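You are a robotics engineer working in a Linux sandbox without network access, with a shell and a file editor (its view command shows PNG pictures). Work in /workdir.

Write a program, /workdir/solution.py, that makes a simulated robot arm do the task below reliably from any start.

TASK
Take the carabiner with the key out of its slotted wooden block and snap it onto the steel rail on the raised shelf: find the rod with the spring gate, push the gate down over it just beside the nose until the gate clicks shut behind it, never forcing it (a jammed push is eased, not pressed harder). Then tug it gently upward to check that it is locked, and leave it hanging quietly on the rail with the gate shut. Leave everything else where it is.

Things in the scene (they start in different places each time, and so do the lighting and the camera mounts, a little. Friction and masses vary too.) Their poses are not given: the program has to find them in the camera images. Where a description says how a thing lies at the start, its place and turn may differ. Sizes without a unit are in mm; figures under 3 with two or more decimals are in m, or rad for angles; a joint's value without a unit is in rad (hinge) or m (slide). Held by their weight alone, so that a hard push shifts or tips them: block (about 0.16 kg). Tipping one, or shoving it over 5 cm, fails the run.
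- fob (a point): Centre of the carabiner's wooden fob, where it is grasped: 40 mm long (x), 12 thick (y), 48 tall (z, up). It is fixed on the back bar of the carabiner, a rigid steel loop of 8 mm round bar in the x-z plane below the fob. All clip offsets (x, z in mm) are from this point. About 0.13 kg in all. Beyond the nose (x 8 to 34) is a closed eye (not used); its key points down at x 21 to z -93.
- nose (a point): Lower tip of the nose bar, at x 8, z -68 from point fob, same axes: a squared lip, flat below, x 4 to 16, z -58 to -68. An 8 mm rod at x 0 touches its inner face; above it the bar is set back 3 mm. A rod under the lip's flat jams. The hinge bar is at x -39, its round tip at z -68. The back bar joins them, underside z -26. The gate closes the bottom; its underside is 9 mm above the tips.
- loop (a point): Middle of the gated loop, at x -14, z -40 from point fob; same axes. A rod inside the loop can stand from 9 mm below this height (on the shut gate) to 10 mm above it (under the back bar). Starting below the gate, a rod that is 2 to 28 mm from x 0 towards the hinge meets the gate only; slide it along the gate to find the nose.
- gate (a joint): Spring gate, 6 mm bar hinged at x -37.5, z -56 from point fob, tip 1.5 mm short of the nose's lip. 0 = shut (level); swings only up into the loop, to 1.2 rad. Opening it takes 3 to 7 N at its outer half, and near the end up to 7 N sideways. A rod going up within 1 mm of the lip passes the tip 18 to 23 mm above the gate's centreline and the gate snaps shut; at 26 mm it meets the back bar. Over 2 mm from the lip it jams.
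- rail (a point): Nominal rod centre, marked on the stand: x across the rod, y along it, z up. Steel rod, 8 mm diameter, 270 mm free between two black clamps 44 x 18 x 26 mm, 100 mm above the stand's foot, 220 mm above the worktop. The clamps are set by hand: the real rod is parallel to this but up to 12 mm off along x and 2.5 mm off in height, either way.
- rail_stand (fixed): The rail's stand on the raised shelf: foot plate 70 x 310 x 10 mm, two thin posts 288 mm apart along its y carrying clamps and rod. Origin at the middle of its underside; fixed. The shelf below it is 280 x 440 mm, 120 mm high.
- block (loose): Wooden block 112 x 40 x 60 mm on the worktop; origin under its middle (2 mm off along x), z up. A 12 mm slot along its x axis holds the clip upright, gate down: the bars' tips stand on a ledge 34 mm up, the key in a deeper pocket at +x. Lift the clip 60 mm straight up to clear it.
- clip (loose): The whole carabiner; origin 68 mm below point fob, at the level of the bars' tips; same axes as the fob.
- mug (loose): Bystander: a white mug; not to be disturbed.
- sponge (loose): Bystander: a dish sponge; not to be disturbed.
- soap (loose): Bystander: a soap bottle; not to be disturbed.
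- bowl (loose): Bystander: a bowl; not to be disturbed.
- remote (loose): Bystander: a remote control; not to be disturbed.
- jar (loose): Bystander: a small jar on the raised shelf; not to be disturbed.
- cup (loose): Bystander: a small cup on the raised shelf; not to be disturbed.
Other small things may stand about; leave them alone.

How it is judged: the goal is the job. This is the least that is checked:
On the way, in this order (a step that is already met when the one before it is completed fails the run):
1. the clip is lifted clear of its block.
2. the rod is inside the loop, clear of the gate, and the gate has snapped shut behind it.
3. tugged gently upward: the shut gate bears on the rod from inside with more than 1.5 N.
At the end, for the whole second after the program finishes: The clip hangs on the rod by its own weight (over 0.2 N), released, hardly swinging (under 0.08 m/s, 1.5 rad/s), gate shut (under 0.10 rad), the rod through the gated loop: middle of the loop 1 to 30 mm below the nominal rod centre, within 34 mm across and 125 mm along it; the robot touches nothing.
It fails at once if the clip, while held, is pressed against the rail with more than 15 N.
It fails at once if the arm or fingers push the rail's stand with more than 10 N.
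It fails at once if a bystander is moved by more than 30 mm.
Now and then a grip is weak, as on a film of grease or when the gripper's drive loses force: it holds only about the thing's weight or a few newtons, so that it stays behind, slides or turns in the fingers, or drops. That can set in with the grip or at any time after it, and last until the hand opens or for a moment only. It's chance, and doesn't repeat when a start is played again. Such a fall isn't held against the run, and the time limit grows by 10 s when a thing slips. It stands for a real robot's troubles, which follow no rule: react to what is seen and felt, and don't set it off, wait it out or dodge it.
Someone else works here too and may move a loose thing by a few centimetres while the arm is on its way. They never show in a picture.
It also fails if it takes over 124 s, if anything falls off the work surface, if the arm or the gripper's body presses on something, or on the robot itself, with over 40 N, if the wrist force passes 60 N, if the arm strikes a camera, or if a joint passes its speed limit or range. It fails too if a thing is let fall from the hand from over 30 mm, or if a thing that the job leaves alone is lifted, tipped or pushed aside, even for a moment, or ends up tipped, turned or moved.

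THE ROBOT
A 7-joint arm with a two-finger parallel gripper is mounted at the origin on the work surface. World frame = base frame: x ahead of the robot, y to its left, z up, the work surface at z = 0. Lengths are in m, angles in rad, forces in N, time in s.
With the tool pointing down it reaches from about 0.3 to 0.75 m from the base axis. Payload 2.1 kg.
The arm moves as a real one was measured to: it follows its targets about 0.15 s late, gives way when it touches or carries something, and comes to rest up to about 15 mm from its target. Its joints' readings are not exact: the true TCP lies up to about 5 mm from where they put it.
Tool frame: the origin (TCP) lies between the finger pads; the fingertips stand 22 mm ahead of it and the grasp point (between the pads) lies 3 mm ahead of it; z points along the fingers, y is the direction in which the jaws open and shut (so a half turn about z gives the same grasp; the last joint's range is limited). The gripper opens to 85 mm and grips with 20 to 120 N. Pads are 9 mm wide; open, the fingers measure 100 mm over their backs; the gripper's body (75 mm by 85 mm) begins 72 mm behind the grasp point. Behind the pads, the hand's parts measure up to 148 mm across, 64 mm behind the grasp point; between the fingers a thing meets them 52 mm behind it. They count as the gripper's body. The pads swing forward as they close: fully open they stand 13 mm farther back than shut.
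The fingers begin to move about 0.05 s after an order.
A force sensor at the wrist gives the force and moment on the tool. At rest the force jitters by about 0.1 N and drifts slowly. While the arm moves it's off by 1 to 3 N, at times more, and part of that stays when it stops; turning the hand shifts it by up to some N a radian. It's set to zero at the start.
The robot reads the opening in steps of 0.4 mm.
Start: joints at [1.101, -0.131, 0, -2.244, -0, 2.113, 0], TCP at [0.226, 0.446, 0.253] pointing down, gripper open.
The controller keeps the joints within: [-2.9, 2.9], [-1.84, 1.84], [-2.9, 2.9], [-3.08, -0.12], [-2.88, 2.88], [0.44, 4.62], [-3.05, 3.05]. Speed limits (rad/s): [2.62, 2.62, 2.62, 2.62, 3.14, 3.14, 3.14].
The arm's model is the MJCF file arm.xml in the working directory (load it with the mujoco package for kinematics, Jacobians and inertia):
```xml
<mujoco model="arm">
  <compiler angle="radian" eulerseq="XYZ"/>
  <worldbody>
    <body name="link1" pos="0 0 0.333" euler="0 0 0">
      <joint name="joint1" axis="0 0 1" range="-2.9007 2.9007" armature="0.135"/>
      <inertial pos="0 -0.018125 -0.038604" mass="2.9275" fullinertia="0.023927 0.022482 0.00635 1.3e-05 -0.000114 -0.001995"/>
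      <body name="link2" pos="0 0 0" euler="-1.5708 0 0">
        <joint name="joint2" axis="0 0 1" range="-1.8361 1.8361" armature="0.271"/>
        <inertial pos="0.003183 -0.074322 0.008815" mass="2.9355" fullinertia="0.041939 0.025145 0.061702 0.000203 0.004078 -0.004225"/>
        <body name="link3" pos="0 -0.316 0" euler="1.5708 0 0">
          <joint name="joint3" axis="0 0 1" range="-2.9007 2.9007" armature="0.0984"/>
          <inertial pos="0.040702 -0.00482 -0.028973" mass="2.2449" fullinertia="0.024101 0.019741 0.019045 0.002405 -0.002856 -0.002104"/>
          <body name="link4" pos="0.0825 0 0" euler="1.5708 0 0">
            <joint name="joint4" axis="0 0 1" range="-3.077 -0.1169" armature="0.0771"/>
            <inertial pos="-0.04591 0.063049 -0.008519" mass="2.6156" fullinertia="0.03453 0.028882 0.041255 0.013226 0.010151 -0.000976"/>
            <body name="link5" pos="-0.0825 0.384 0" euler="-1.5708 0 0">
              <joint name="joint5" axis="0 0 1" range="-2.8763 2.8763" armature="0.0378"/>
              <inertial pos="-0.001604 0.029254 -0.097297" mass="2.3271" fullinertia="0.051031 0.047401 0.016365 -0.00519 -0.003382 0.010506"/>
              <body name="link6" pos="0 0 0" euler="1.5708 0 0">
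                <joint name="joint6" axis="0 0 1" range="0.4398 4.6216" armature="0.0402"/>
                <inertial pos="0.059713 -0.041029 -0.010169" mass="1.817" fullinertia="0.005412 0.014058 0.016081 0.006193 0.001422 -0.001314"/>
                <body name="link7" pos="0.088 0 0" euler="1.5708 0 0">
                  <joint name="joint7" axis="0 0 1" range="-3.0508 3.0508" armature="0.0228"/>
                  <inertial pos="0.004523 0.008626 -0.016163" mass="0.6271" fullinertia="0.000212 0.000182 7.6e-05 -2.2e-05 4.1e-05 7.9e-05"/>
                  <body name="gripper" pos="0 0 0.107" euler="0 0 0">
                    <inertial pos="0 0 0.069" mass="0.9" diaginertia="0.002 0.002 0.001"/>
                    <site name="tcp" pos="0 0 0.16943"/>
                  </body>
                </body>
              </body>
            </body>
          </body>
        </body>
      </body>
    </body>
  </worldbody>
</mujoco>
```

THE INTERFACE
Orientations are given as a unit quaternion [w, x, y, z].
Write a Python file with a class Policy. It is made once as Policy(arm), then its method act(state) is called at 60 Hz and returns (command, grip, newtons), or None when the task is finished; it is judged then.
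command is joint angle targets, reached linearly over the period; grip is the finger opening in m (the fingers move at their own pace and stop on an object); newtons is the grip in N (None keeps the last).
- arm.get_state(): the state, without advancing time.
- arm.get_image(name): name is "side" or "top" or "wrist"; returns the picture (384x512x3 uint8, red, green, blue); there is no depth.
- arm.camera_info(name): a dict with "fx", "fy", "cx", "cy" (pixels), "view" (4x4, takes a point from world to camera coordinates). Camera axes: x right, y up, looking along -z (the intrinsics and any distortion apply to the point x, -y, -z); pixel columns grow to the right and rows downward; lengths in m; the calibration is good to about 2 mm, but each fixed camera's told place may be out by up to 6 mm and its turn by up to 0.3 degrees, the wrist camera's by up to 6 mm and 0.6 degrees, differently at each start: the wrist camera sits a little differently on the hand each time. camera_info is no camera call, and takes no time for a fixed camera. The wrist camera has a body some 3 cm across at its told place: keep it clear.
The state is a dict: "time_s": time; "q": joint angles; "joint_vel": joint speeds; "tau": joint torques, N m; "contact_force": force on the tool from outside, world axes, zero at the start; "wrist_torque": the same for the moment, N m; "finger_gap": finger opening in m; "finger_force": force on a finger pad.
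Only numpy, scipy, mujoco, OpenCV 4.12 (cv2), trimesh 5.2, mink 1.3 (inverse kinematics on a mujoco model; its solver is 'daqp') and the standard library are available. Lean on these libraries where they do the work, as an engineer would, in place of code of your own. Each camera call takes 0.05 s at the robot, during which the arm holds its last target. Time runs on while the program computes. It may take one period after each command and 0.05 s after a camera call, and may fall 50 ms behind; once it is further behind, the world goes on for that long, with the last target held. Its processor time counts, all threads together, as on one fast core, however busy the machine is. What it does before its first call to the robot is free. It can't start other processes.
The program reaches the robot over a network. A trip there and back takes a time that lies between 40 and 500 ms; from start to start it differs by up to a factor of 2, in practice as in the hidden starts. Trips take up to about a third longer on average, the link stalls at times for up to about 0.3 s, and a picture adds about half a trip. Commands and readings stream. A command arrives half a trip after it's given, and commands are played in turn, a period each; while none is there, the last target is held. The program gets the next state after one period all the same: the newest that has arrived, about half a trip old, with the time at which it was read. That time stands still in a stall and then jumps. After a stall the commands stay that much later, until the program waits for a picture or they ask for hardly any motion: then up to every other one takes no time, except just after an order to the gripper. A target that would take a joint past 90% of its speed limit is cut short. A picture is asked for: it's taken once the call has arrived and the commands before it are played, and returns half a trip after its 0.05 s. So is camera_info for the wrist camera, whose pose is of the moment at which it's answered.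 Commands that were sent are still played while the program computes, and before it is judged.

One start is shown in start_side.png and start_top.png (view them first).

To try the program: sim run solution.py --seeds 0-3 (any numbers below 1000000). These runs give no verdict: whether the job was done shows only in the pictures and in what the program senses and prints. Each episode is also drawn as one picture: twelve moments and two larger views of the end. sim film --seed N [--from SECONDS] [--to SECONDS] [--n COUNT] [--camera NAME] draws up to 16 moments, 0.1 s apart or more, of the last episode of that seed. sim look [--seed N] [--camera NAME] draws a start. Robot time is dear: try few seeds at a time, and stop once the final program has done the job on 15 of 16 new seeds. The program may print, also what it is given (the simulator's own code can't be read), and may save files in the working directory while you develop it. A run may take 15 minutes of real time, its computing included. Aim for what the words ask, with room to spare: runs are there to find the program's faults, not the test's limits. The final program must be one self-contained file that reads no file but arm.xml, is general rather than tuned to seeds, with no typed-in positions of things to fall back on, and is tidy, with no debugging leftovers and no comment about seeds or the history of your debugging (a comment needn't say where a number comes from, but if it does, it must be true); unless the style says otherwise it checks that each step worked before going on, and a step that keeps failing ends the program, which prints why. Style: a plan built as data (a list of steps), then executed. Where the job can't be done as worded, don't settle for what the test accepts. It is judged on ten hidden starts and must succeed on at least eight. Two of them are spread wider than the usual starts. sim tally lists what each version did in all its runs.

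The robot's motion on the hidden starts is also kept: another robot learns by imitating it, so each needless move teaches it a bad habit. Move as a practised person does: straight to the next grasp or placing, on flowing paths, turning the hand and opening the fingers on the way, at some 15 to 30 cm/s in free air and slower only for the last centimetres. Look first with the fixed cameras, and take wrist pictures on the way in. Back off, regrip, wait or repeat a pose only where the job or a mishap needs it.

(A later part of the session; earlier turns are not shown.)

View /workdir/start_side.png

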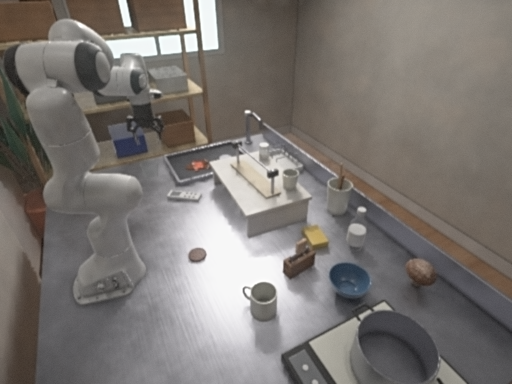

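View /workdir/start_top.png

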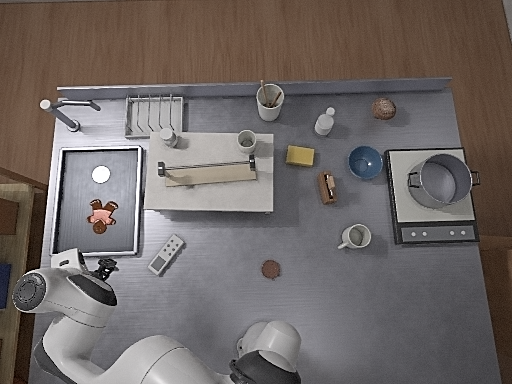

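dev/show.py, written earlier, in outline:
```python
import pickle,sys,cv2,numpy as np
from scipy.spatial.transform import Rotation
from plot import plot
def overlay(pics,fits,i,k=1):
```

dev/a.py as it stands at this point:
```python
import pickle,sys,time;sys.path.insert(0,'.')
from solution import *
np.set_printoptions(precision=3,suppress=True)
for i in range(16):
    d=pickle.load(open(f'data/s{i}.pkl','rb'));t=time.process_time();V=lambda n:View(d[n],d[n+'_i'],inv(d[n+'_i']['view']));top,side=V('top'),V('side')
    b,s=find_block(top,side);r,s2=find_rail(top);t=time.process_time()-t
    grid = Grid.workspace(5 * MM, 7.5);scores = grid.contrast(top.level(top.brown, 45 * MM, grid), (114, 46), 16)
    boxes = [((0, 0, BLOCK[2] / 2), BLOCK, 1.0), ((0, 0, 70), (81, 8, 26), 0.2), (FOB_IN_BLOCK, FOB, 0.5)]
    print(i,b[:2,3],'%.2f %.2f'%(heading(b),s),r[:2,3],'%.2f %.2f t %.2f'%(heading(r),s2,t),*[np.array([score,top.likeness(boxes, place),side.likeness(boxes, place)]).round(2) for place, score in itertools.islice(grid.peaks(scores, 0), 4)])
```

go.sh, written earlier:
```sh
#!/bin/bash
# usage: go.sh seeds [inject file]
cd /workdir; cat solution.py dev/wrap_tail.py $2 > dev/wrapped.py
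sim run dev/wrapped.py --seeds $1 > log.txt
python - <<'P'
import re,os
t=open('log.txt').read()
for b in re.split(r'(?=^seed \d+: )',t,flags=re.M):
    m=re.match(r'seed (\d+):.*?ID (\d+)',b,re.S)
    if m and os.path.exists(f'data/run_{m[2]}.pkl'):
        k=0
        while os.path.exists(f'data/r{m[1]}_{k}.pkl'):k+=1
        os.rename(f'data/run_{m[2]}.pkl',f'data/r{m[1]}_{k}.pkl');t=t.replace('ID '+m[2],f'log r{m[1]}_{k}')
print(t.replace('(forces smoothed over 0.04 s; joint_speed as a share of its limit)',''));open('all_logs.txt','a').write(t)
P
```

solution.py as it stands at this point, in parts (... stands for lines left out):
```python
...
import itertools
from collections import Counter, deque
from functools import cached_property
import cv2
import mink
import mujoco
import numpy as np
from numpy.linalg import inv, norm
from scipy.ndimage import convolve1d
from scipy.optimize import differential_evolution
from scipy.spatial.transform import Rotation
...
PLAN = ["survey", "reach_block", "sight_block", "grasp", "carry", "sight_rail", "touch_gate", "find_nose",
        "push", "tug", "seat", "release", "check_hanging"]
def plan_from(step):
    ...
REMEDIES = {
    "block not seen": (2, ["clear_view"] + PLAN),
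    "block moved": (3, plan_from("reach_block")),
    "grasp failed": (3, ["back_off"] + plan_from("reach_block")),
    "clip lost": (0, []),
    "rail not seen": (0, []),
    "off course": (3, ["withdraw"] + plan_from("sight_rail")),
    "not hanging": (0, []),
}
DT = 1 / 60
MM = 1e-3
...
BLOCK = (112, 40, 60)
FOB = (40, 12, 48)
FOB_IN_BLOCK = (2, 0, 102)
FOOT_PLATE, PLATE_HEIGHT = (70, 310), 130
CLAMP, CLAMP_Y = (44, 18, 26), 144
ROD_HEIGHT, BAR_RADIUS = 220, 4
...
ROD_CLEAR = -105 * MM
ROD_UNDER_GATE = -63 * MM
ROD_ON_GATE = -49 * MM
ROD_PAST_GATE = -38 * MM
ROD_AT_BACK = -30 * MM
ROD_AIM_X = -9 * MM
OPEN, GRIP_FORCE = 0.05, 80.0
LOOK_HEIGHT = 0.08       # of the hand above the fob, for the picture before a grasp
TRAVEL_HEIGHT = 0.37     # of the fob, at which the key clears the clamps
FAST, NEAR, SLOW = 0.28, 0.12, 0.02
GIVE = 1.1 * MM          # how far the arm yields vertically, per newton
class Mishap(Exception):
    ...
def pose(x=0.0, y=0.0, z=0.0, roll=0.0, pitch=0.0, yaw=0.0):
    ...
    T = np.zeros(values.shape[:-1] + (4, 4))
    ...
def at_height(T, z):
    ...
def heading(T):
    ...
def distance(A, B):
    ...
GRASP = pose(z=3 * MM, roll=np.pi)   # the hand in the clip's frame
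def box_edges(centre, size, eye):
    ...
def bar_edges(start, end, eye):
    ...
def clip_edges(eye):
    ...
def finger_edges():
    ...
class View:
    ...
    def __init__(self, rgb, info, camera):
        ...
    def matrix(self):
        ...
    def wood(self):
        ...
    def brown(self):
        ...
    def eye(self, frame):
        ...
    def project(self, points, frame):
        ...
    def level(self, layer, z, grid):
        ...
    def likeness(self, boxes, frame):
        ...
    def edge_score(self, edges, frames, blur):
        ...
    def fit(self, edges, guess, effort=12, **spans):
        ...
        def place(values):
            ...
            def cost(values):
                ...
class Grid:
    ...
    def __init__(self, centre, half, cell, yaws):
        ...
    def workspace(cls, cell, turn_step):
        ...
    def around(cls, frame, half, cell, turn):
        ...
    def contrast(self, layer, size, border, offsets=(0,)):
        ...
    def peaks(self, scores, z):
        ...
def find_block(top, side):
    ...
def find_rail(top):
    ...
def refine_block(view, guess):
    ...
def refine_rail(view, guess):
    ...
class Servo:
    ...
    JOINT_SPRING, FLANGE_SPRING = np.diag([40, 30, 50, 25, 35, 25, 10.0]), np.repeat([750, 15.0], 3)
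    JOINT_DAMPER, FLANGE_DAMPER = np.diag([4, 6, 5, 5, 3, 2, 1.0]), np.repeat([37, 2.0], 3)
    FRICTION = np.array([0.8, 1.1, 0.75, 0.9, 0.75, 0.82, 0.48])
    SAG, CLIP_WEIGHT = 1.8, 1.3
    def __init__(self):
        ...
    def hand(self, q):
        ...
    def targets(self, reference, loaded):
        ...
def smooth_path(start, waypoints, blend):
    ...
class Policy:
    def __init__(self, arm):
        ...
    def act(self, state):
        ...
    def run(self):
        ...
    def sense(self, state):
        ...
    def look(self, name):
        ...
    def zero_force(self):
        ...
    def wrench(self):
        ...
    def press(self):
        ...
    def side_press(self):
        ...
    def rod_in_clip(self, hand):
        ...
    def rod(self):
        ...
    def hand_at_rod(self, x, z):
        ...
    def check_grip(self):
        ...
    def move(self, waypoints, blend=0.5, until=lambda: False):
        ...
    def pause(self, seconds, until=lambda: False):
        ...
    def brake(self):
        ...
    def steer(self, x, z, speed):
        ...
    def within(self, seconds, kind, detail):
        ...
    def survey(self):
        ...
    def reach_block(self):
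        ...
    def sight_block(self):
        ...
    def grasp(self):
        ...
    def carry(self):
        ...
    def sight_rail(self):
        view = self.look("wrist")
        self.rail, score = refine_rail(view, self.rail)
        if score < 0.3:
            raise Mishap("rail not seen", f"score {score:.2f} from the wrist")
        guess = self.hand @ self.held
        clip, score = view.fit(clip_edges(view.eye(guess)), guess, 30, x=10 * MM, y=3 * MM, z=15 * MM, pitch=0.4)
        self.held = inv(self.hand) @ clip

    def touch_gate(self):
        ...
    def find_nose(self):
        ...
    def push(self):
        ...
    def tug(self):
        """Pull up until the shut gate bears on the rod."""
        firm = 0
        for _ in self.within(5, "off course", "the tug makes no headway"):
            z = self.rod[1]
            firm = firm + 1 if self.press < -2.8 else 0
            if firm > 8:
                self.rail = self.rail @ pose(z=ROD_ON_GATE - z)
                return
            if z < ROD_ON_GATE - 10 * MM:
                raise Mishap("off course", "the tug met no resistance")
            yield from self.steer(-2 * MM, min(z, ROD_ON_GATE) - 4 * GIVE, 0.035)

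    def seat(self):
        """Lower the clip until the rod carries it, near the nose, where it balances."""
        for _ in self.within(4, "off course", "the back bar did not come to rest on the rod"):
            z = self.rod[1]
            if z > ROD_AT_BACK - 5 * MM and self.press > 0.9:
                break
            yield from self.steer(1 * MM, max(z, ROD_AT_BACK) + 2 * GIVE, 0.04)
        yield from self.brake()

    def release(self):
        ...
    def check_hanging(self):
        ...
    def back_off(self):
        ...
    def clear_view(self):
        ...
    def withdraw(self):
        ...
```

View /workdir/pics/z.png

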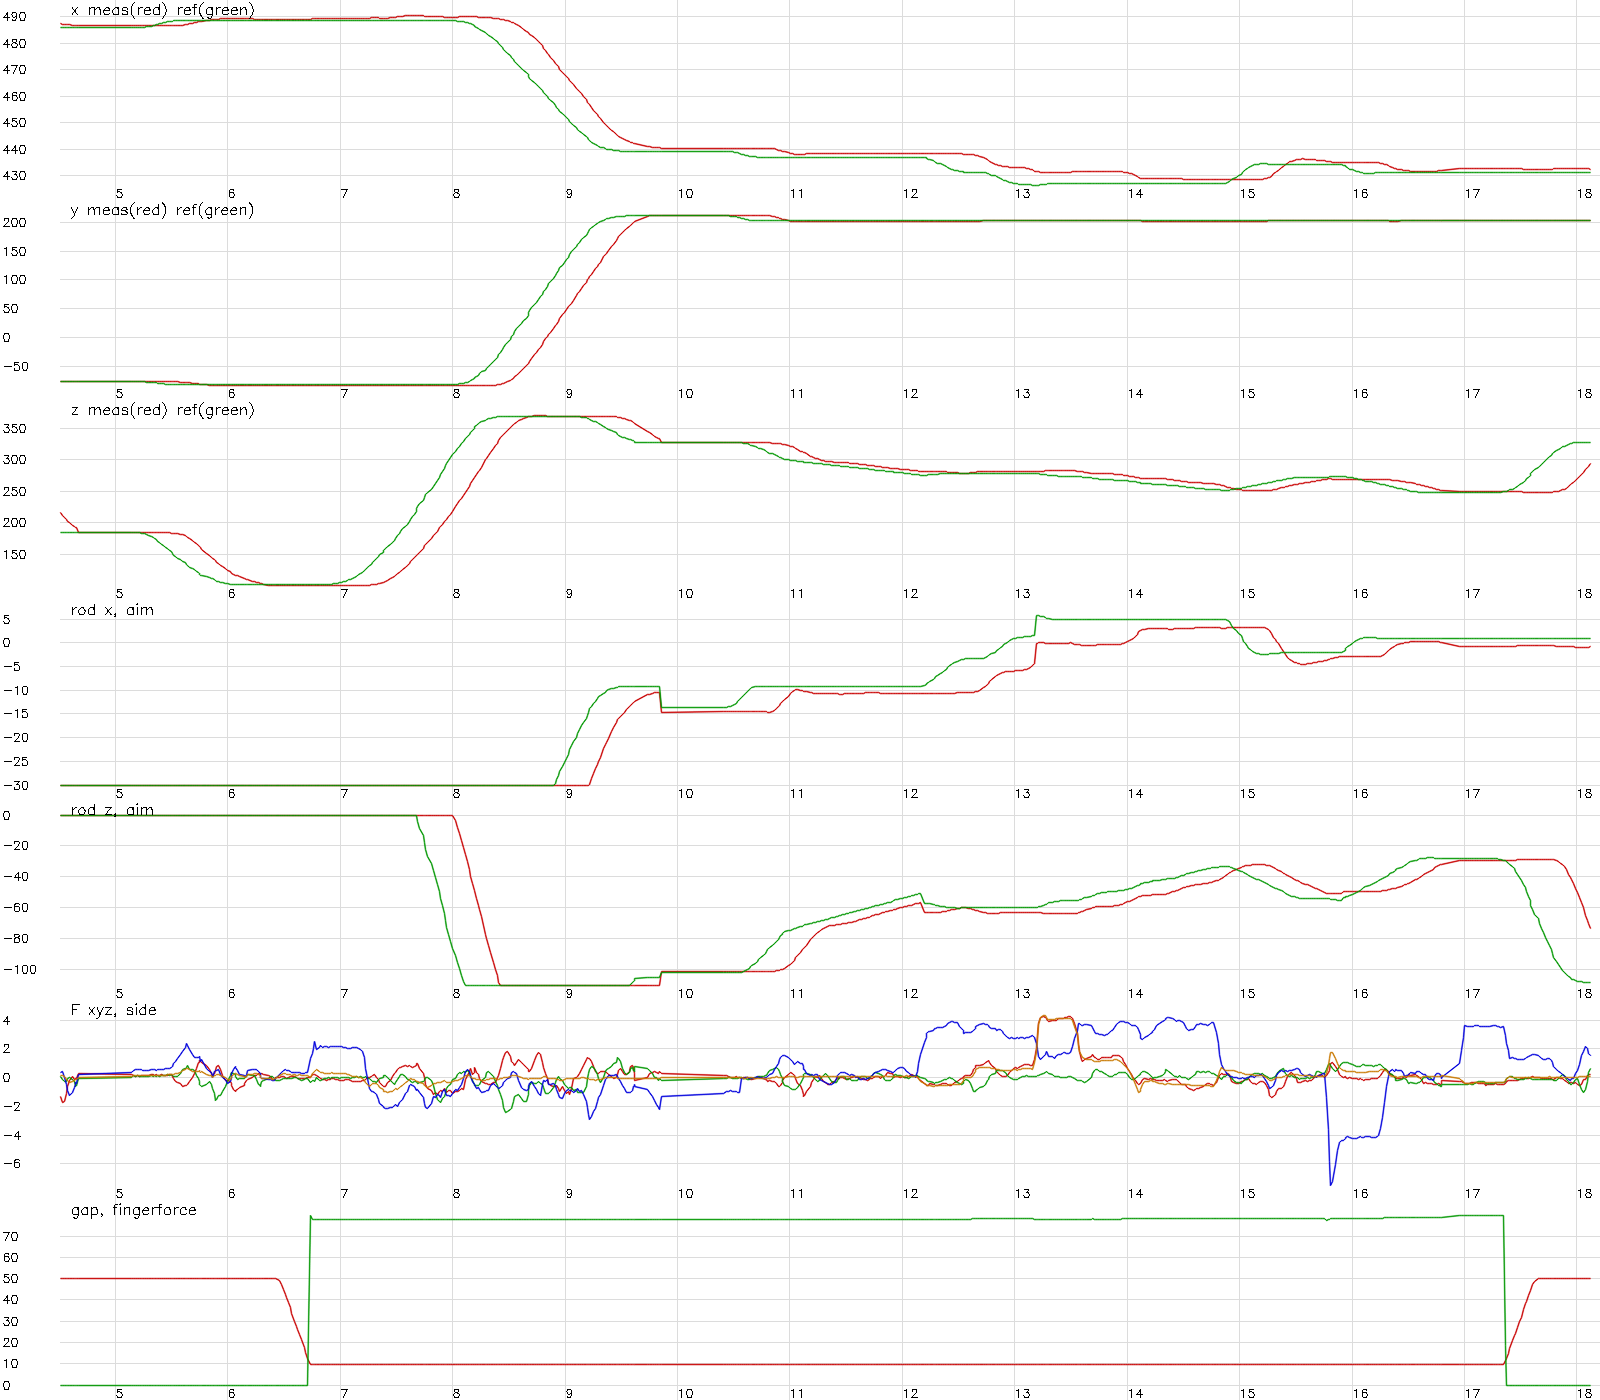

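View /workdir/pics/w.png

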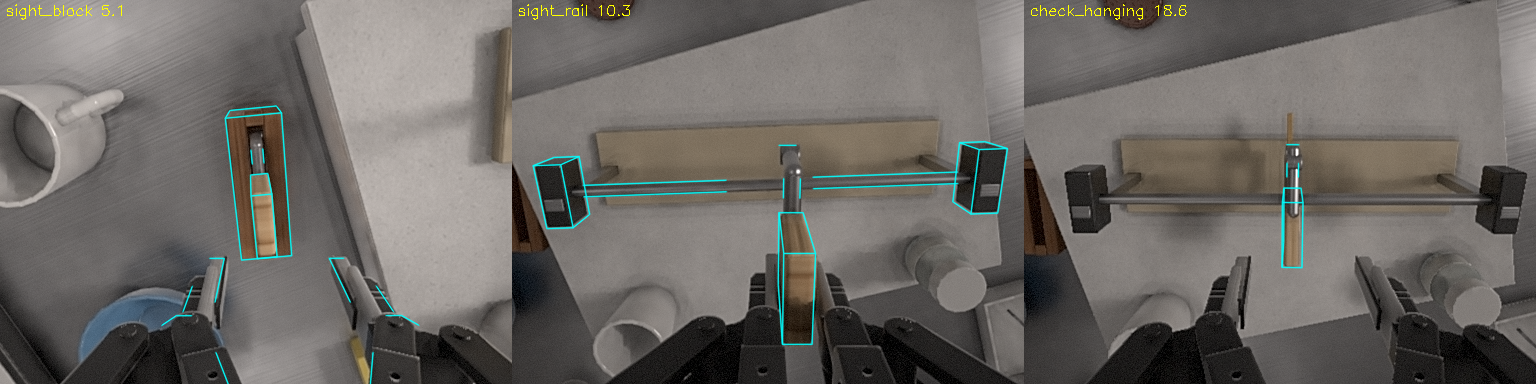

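```bash
cd /workdir; sim film --seed 2 --from 17.2 --to 20 --n 16 --camera wrist
```

```text
picture: /workdir/pics/part_0_2.png
```

View /workdir/pics/part_0_2.png

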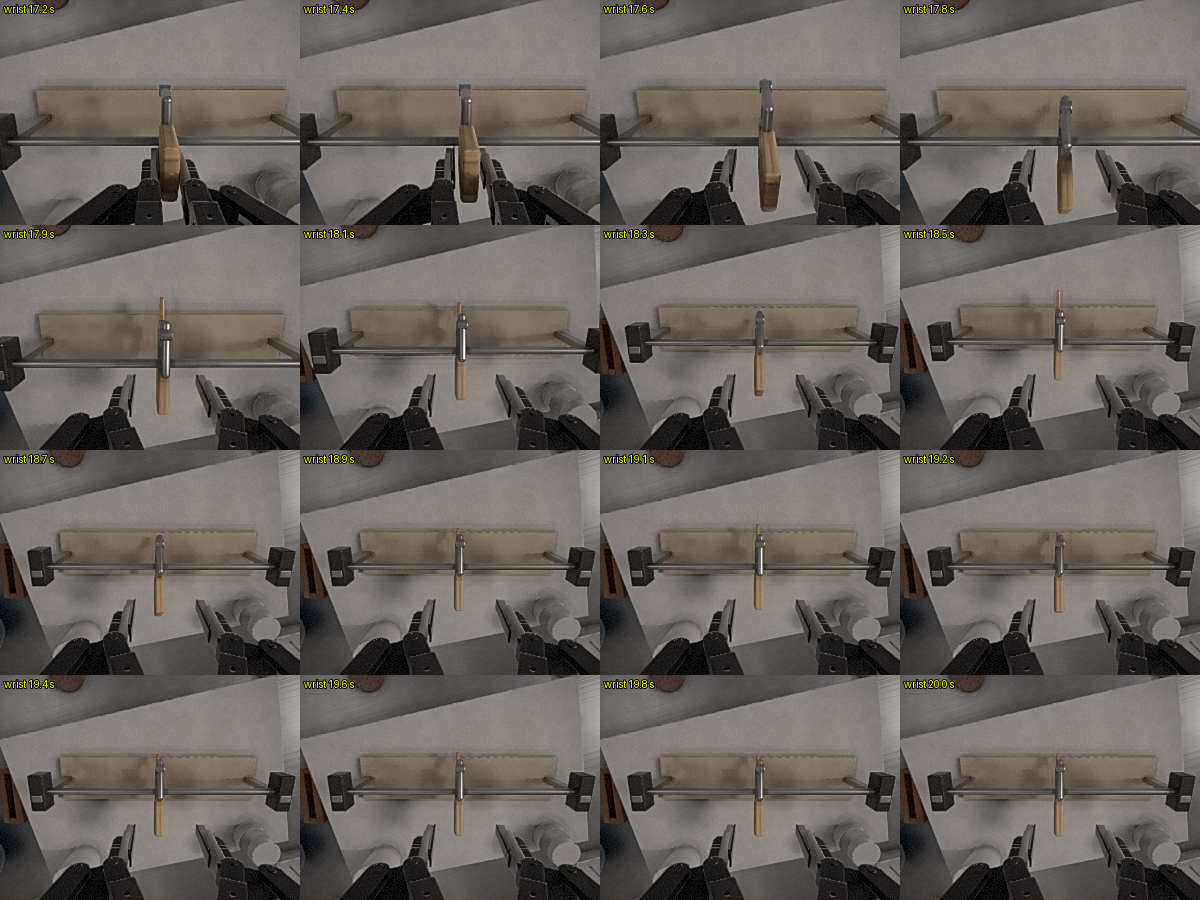

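```bash
cd /workdir; python - <<'E'
s=open('solution.py').read()
s=s.replace('''            if z > ROD_AT_BACK - 5 * MM and self.press > 0.9:
                break
            yield from self.steer(1 * MM, max(z, ROD_AT_BACK) + 2 * GIVE, 0.04)''','''            if z > ROD_AT_BACK - 5 * MM and self.press > 0.9:
                break
            yield from self.steer(7 * MM, max(z, ROD_AT_BACK) + 2 * GIVE, 0.04)''')
s=s.replace('''        self.held = inv(self.hand) @ clip
''','''        self.held = inv(self.hand) @ clip
        self.rail = self.rail @ pose(y=np.clip((inv(self.rail) @ clip)[1, 3], -0.03, 0.03))
''')
s=s.replace("self.steer(-2 * MM, min(z, ROD_ON_GATE) - 4 * GIVE, 0.035)","self.steer(0, min(z, ROD_ON_GATE) - 4 * GIVE, 0.025)")
open('solution.py','w').write(s)
s=open('dev/wrap_tail.py').read()
s=s.replace("            W=[l","""            print('shift',[(b['tag'],((inv(a['rail'])@b['rail'])[[0,2],3]*1e3).round(1).tolist()) for a,b in zip(_LOG,_LOG[1:]) if b['tag']!='touch_gate' and distance(a['rail'],b['rail'])>0])
            W=[l""")
open('dev/wrap_tail.py','w').write(s)
E
dev/go.sh 3-10 | grep -v drawn; python dev/show.py pics r{3,4,5,6,7,8,9,10}_0
```

```text
seed 3: ran (21.08 s, 0.56 s of it while the program computed)
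  peaks : {'wrist_N': 5.55, 'joint_speed': 0.27}
  printed:
    log r3_0
       fit sight_block 12 [ 1.3 -2.3  3.3] [-0.  0. -0.] 0.44
       fit sight_block 7 [ 1.2 -0.   0.9] [ 0.   0.  -1.4] 0.51
       fit sight_block 9 [-2.   0.8  0. ] [-1.1 -0.   0. ] 0.54
       fit sight_rail 26 [-0.5  4.   3.6] [ 0.   0.  -0.9] 0.49
       fit sight_rail 12 [ 2.8 -1.1 -2.4] [-0.  -1.8  0. ] 0.50
       fit check_hanging 12 [-4.  -2.4 -0.3] [ 0.2 -1.4  0. ] 0.55
    Done: the clip is locked and hangs on the rail.
    survey 0.0, reach_block 0.8, sight_block 5.0, grasp 5.3, carry 7.0, sight_rail 10.4, touch_gate 10.8, find_nose 12.8, push 13.9, tug 15.7, seat 17.0, release 18.0, check_hanging 19.2
    peak {'touch_gate': 1.5, 'find_nose': 3.8, 'push': 4.0, 'tug': 5.4, 'seat': 4.2}
    shift [('find_nose', [0.0, -8.8]), ('push', [4.1, 0.0]), ('seat', [0.0, 1.4])]
seed 4: ran (22.15 s, 0.52 s of it while the program computed)
  peaks : {'wrist_N': 5.23, 'joint_speed': 0.28}
  printed:
    log r4_0
       fit sight_block 12 [-4.4  0.8  2.1] [ 0. -0. -0.] 0.37
       fit sight_block 7 [ 2.2  0.6 -3.3] [0.  0.  0.2] 0.51
       fit sight_block 9 [0.4 0.8 0. ] [-0.9  0.  -0. ] 0.53
       fit sight_rail 26 [-0.3  0.3 -2.5] [0.  0.  0.6] 0.47
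       fit sight_rail 12 [ 3.4  1.7 -4.7] [-0.  -1.6 -0. ] 0.48
       fit check_hanging 12 [-4.7 -1.  -0.8] [ 0.1 -2.5  0. ] 0.50
    Done: the clip is locked and hangs on the rail.
    survey 0.0, reach_block 1.1, sight_block 5.0, grasp 5.7, carry 7.4, sight_rail 10.8, touch_gate 11.3, find_nose 13.3, push 14.5, tug 16.5, seat 17.9, release 18.9, check_hanging 20.1
    peak {'touch_gate': 2.2, 'find_nose': 3.7, 'push': 4.0, 'tug': 5.3, 'seat': 3.6}
    shift [('find_nose', [0.0, -6.2]), ('push', [3.6, 0.0]), ('seat', [0.0, 1.2])]
seed 5: ran (22.07 s, 0.53 s of it while the program computed)
  peaks : {'wrist_N': 5.22, 'joint_speed': 0.29}
  printed:
    log r5_0
       fit sight_block 12 [-5.  -2.3  7.2] [ 0. -0. -0.] 0.50
       fit sight_block 7 [ 0.8  0.7 -2.2] [ 0.  0. -2.] 0.57
       fit sight_block 11 [1.1 1.  0. ] [-0.6 -0.   0. ] 0.54
       fit sight_rail 26 [-0.4  3.9  2. ] [ 0.   0.  -0.5] 0.54
       fit sight_rail 12 [ 3.   0.  -7.2] [-0.  -0.2 -0. ] 0.51
       fit check_hanging 12 [-4.5 -1.  -0.9] [-1.  -2.7 -0. ] 0.52
    Done: the clip is locked and hangs on the rail.
    survey 0.0, reach_block 0.9, sight_block 5.1, grasp 5.6, carry 7.3, sight_rail 10.8, touch_gate 11.2, find_nose 13.3, push 14.4, tug 16.4, seat 17.8, release 18.9, check_hanging 20.1
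    peak {'touch_gate': 1.7, 'find_nose': 3.7, 'push': 4.2, 'tug': 4.7, 'seat': 3.6}
    shift [('find_nose', [0.0, -10.0]), ('push', [4.5, 0.0]), ('seat', [0.0, 1.2])]
seed 6: ran (22.21 s, 0.54 s of it while the program computed)
  peaks : {'wrist_N': 5.46, 'joint_speed': 0.35}
  printed:
    log r6_0
       fit sight_block 12 [-0. -3.  1.] [-0.  0.  0.] 0.47
       fit sight_block 7 [ 0.7 -0.9  3. ] [ 0.   0.  -2.2] 0.61
       fit sight_block 11 [1.2 0.8 0. ] [ 0.1 -0.  -0. ] 0.56
       fit sight_rail 26 [-4.   2.   6.6] [ 0.   0.  -0.4] 0.50
       fit sight_rail 12 [ 5.   0.2 -5.6] [ 0.  1. -0.] 0.52
       fit check_hanging 12 [-3.2 -2.7 -1.3] [-0.8 -1.2 -0. ] 0.50
    Done: the clip is locked and hangs on the rail.
    survey 0.0, reach_block 0.7, sight_block 4.9, grasp 5.2, carry 6.9, sight_rail 10.7, touch_gate 11.1, find_nose 13.4, push 14.6, tug 16.6, seat 18.0, release 19.1, check_hanging 20.1
    peak {'touch_gate': 2.3, 'find_nose': 3.9, 'push': 4.1, 'tug': 5.2, 'seat': 4.7}
    shift [('find_nose', [0.0, -11.6]), ('push', [3.8, 0.0]), ('seat', [0.0, 0.9])]
seed 7: ran (22.52 s, 0.6 s of it while the program computed)
  peaks : {'wrist_N': 5.6, 'joint_speed': 0.3}
  printed:
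    log r7_0
       fit sight_block 12 [0.3 0.6 2.8] [ 0.  0. -0.] 0.45
       fit sight_block 7 [0.7 0.1 0.2] [ 0.   0.  -0.5] 0.53
       fit sight_block 11 [-0.4  0.2  0. ] [-0.5 -0.   0. ] 0.53
       fit sight_rail 26 [0.2 4.3 4.3] [ 0.   0.  -1.2] 0.50
       fit sight_rail 12 [ 3.7 -0.  -1.9] [ 0.  -1.6  0. ] 0.52
       fit check_hanging 12 [-3.6 -1.8 -1.2] [-0.2 -0.8 -0. ] 0.55
    Done: the clip is locked and hangs on the rail.
    survey 0.0, reach_block 0.8, sight_block 4.7, grasp 5.2, carry 6.9, sight_rail 10.2, touch_gate 10.6, find_nose 13.0, push 14.5, tug 16.8, seat 18.2, release 19.3, check_hanging 20.5
    peak {'touch_gate': 2.0, 'find_nose': 3.8, 'push': 4.3, 'tug': 4.9, 'seat': 3.8}
    shift [('find_nose', [0.0, -7.6]), ('push', [3.6, 0.0]), ('seat', [0.0, 1.4])]
seed 8: ran (22.02 s, 0.56 s of it while the program computed)
  peaks : {'wrist_N': 5.57, 'joint_speed': 0.32}
  printed:
    log r8_0
       fit sight_block 12 [1.  1.2 3.3] [ 0. -0.  0.] 0.49
       fit sight_block 7 [ 0.6 -0.9 -1.9] [0.  0.  1.6] 0.55
       fit sight_block 11 [1.6 0.5 0. ] [ 0.2 -0.  -0. ] 0.54
       fit sight_rail 26 [-3.3  3.6  4. ] [0. 0. 0.] 0.49
       fit sight_rail 12 [ 5.1  0.1 -4.4] [ 0.   0.9 -0. ] 0.47
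       fit check_hanging 12 [-4.9 -1.1 -0.3] [ 0.3 -2.7  0. ] 0.50
    Done: the clip is locked and hangs on the rail.
    survey 0.0, reach_block 0.8, sight_block 5.0, grasp 5.6, carry 7.2, sight_rail 10.9, touch_gate 11.5, find_nose 13.6, push 14.6, tug 16.5, seat 17.8, release 18.9, check_hanging 20.1
    peak {'touch_gate': 2.7, 'find_nose': 3.9, 'push': 4.3, 'tug': 4.6, 'seat': 4.1}
    shift [('find_nose', [-0.0, -10.8]), ('push', [5.0, 0.0]), ('seat', [0.0, 1.2])]
seed 9: ran (21.05 s, 0.54 s of it while the program computed)
  peaks : {'wrist_N': 5.36, 'joint_speed': 0.28}
  printed:
    log r9_0
       fit sight_block 12 [-0.3 -3.4  3.4] [-0.  0.  0.] 0.43
       fit sight_block 7 [0.9 0.  0.2] [ 0.   0.  -0.2] 0.51
       fit sight_block 11 [2.3 1.4 0. ] [-1.9  0.  -0. ] 0.46
       fit sight_rail 26 [-1.6  5.2  4.8] [ 0.   0.  -0.1] 0.47
       fit sight_rail 12 [ 3.6 -0.1 -4. ] [ 0.   0.4 -0. ] 0.46
       fit check_hanging 12 [-5.7 -1.3 -0.7] [-1.5 -2.7 -0. ] 0.48
    Done: the clip is locked and hangs on the rail.
    survey 0.0, reach_block 0.7, sight_block 4.9, grasp 5.2, carry 6.8, sight_rail 10.6, touch_gate 11.0, find_nose 13.1, push 14.0, tug 15.7, seat 16.9, release 18.0, check_hanging 19.2
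    peak {'touch_gate': 2.2, 'find_nose': 3.7, 'push': 4.2, 'tug': 5.0, 'seat': 5.9}
    shift [('find_nose', [0.0, -9.7]), ('push', [4.8, 0.0]), ('seat', [0.0, 1.3])]
seed 10: ran (20.96 s, 0.57 s of it while the program computed)
  peaks : {'wrist_N': 5.32, 'joint_speed': 0.29}
  printed:
    log r10_0
       fit sight_block 12 [0.2 4.4 1.1] [ 0.  0. -0.] 0.43
       fit sight_block 7 [ 2.8  0.1 -2.5] [0.  0.  0.4] 0.56
       fit sight_block 9 [0.1 0.6 0. ] [-1.5 -0.   0. ] 0.58
       fit sight_rail 26 [-1.7  1.4  2.3] [0.  0.  0.1] 0.51
       fit sight_rail 12 [ 3.6  1.  -3.5] [ 0.  -1.7  0. ] 0.57
       fit check_hanging 12 [-5.3 -1.9 -0.4] [-1.  -1.9 -0. ] 0.59
    Done: the clip is locked and hangs on the rail.
    survey 0.0, reach_block 0.8, sight_block 4.8, grasp 5.2, carry 7.0, sight_rail 10.3, touch_gate 10.7, find_nose 12.6, push 13.4, tug 15.5, seat 16.8, release 17.8, check_hanging 19.0
    peak {'touch_gate': 1.8, 'find_nose': 4.0, 'push': 3.9, 'tug': 4.6, 'seat': 3.4}
    shift [('find_nose', [0.0, -7.6]), ('push', [5.1, 0.0]), ('seat', [0.0, 1.4])]
8 run
```

View /workdir/pics/w.png

```bash
cd /workdir; cat > dev/a.py <<'E'
import pickle,numpy as np
from show import *
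W=[];V=[]
for f in range(3,11):
    log,pics,fits=pickle.load(open(f'data/r{f}_0.pkl','rb'));W.append(overlay(pics,fits,3,3)[330:1080,700:950]);V.append(overlay(pics,fits,2,3)[270:900,650:900])
cv2.imwrite('pics/z2.png',np.vstack([np.hstack(W),np.hstack(V)])[...,::-1])
E
python dev/a.py
```

View /workdir/pics/z2.png

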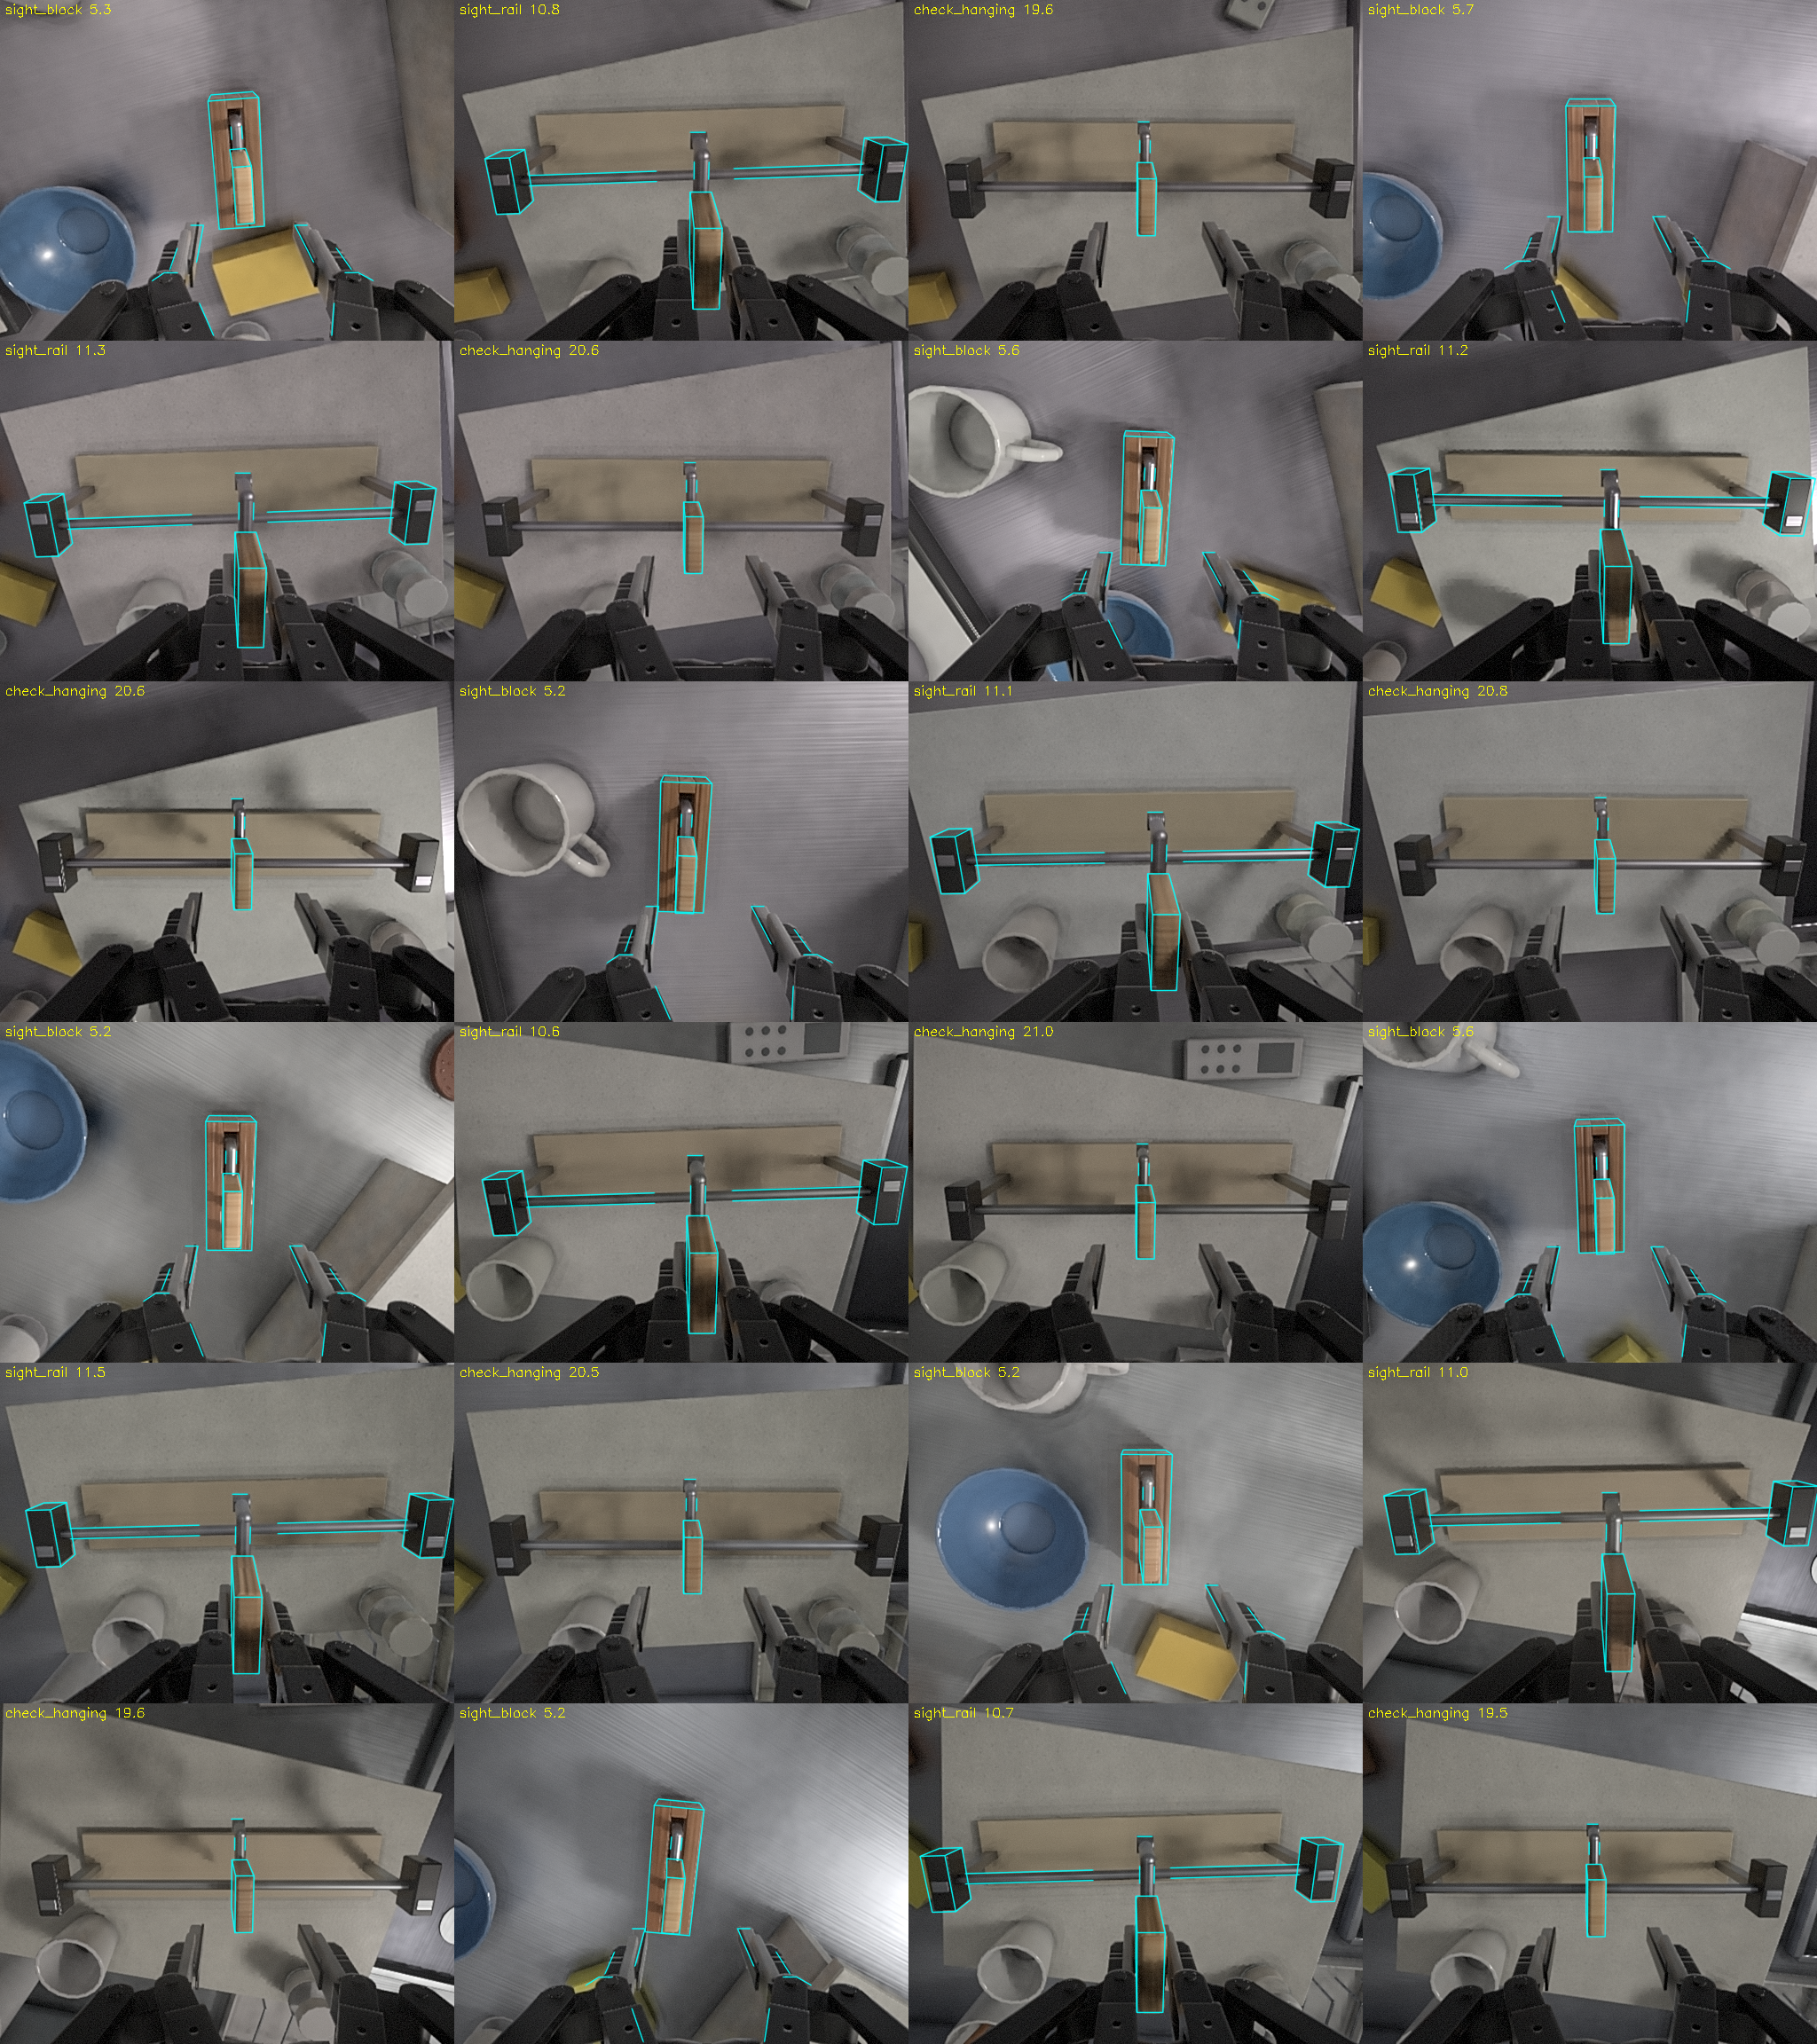

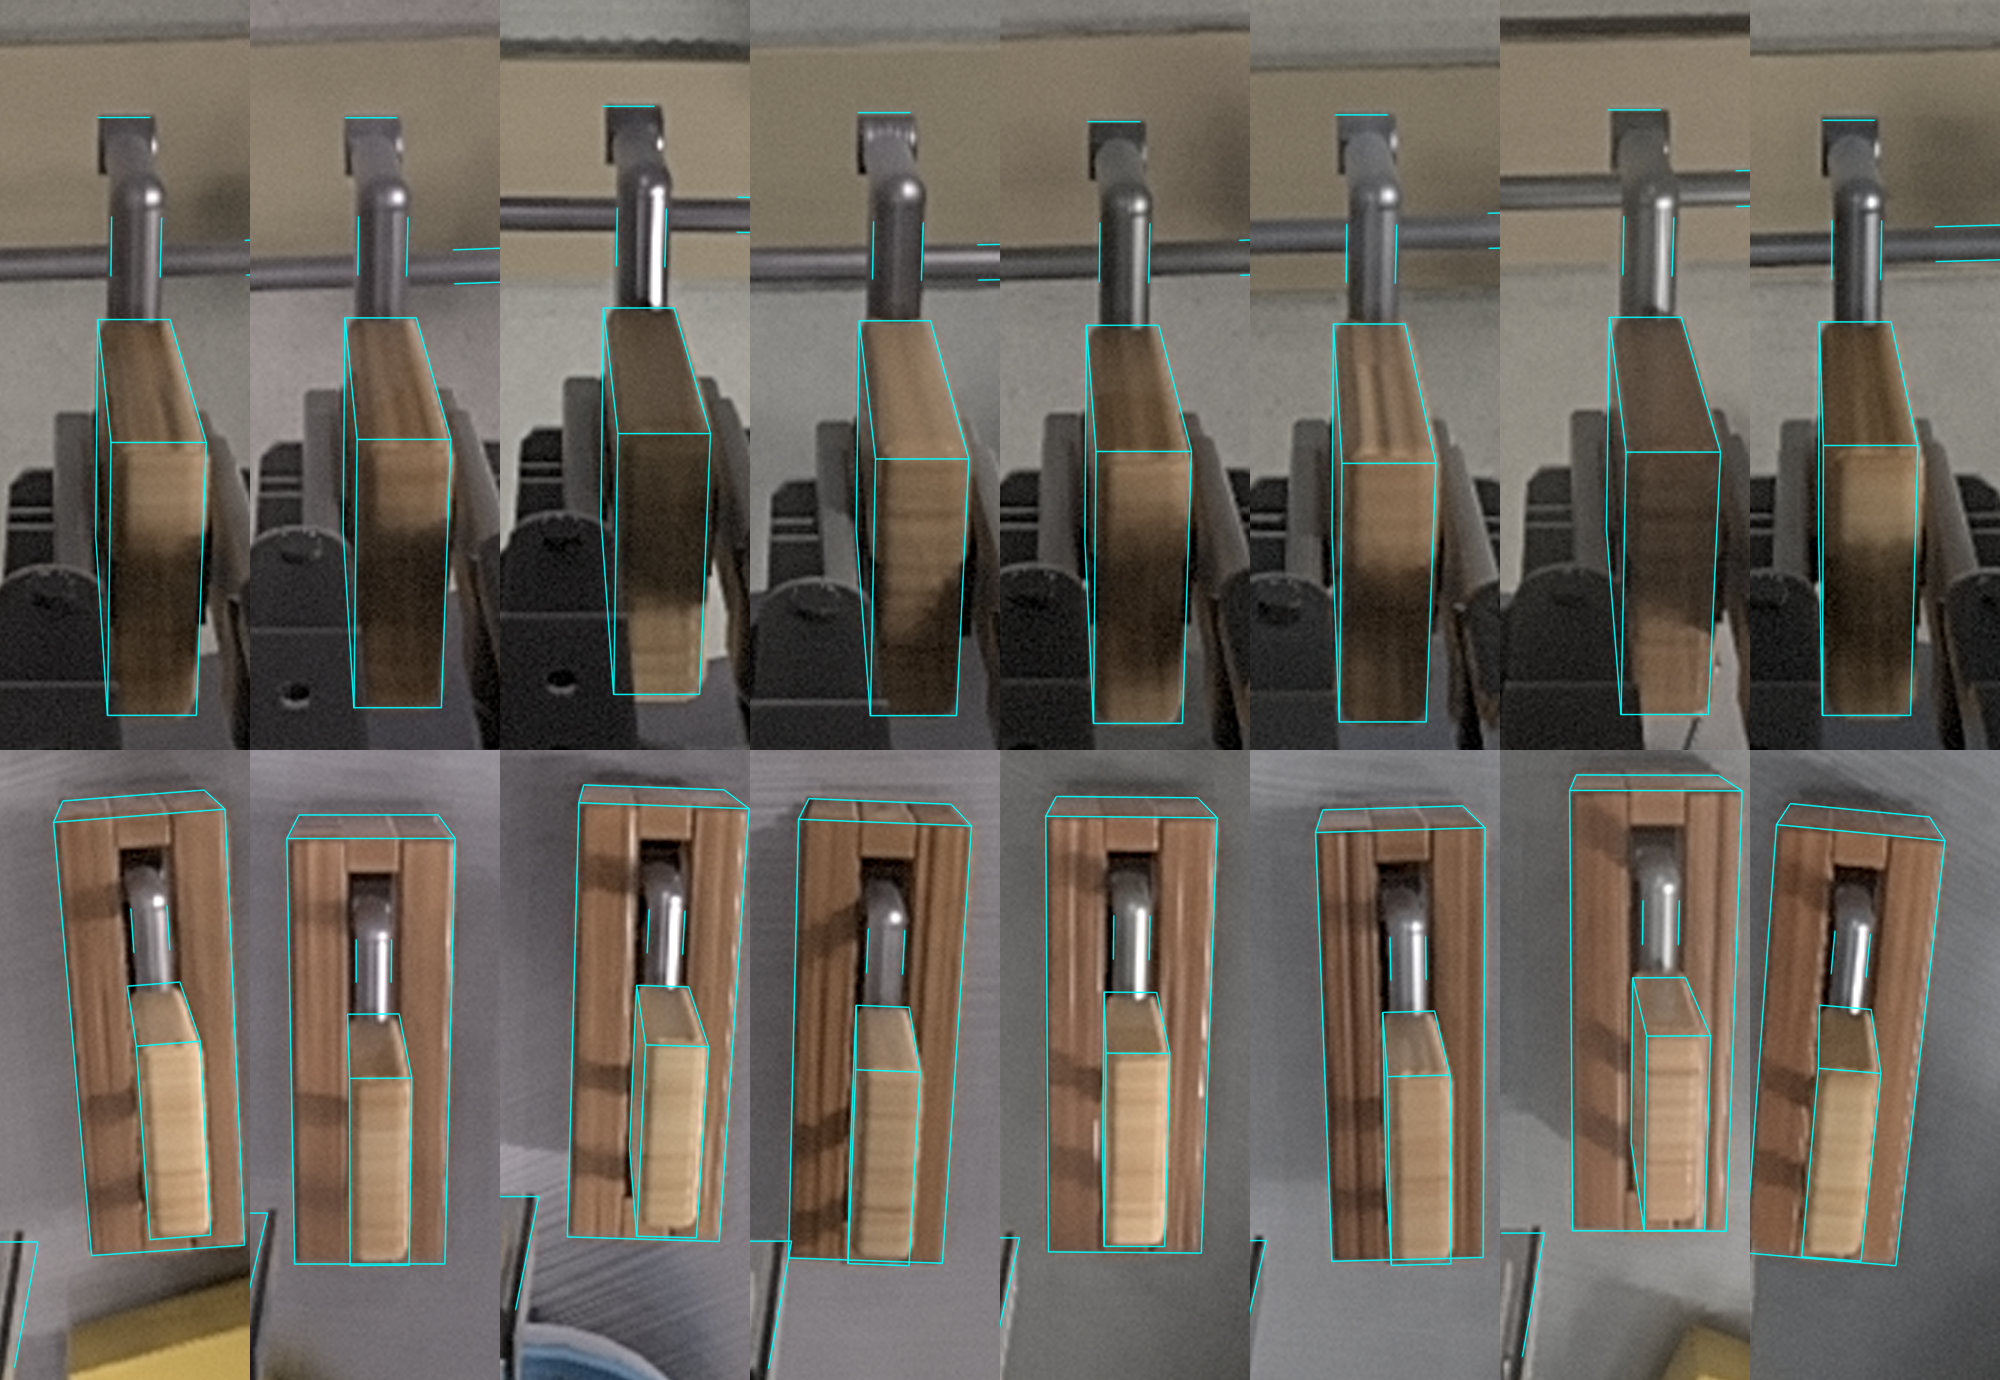

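```bash
cd /workdir; cat > dev/a.py <<'E'
import pickle,sys,time;sys.path.insert(0,'.')
import solution as S
from solution import *
np.set_printoptions(precision=1,suppress=True)
D=[pickle.load(open(f'data/r{f}_0.pkl','rb')) for f in range(2,11)]
V=lambda p:View(p[1],p[2],inv(p[2]['view']))
print([round(distance(d[1][2][6]['block'],d[1][3][6]['block'])*1e3) for d in D])
def edges(eye,zb,xr,zt,kx,w):
    return box_edges(((xr-20)/2,0,(zb+zt)/2),(20+xr,w,zt-zb),eye)+bar_edges((-38,0,-22),(-28,0,-22),eye)+list(np.array([[(kx,-5,-61),(kx,5,-61)]])*MM)
for par in [(-24,20,24,-48,12),(-18,20,24,-48,12),(-20,20,24,-47,12),(-18,20,24,-46,12),(-20,19.5,23.5,-46,12),(-18,19.5,23.5,-45,12),(-21,19.5,24,-46,12)]:
    R=[]
    for log,pics,fits in D:
        v=V(pics[3]);hand=pics[3][6]['hand'];g=hand@inv(GRASP)
        c,s=v.fit(edges(v.eye(g),*par),g,30,x=.015,y=.003,z=.025,pitch=.5);held=inv(hand)@c
        rail=[l for l in log if l['tag']=='touch_gate'][-1]['rail']
        a=[l for l in log if l['tag']=='push'][0];b=[l for l in log if l['tag']=='tug'][-1]
        d=inv(g)@c
        R.append([d[0,3]*1e3,d[2,3]*1e3,np.degrees(d[0,2]),(inv(a['hand']@held)@rail)[0,3]*1e3,(inv(b['hand']@held)@rail)[2,3]*1e3+49,s*100])
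    print(par,np.mean(R,0),np.std(R,0))
E
python dev/a.py
```

```text
[7, 3, 10, 4, 11, 6, 3, 8, 12]
(-24, 20, 24, -48, 12) [ 3.7 -4.5 -0.5 -4.3  8.  50.9] [1.3 1.6 1.2 0.5 2.  3.1]
(-18, 20, 24, -48, 12) [ 2.7 -3.4  2.4 -0.5  6.9 48.9] [1.3 2.6 7.1 6.3 1.1 3.7]
(-20, 20, 24, -47, 12) [ 2.7 -3.5 -0.1 -2.9  6.9 50.4] [1.2 1.6 0.9 0.5 1.7 3.4]
(-18, 20, 24, -46, 12) [ 2.1 -2.8  0.5 -1.7  6.2 49.8] [1.1 1.6 0.9 0.5 1.6 3.6]
(-20, 19.5, 23.5, -46, 12) [ 1.7 -1.2  0.3 -1.5  4.5 50. ] [1.1 1.6 1.  0.5 1.8 3.3]
(-18, 19.5, 23.5, -45, 12) [ 1.1 -0.7  0.9 -0.4  4.1 49.5] [1.2 1.5 1.  0.4 1.8 3.4]
(-21, 19.5, 24, -46, 12) [ 2.2 -2.4  0.6 -1.8  5.7 50.4] [1.  1.4 1.1 0.5 1.6 3.1]
```

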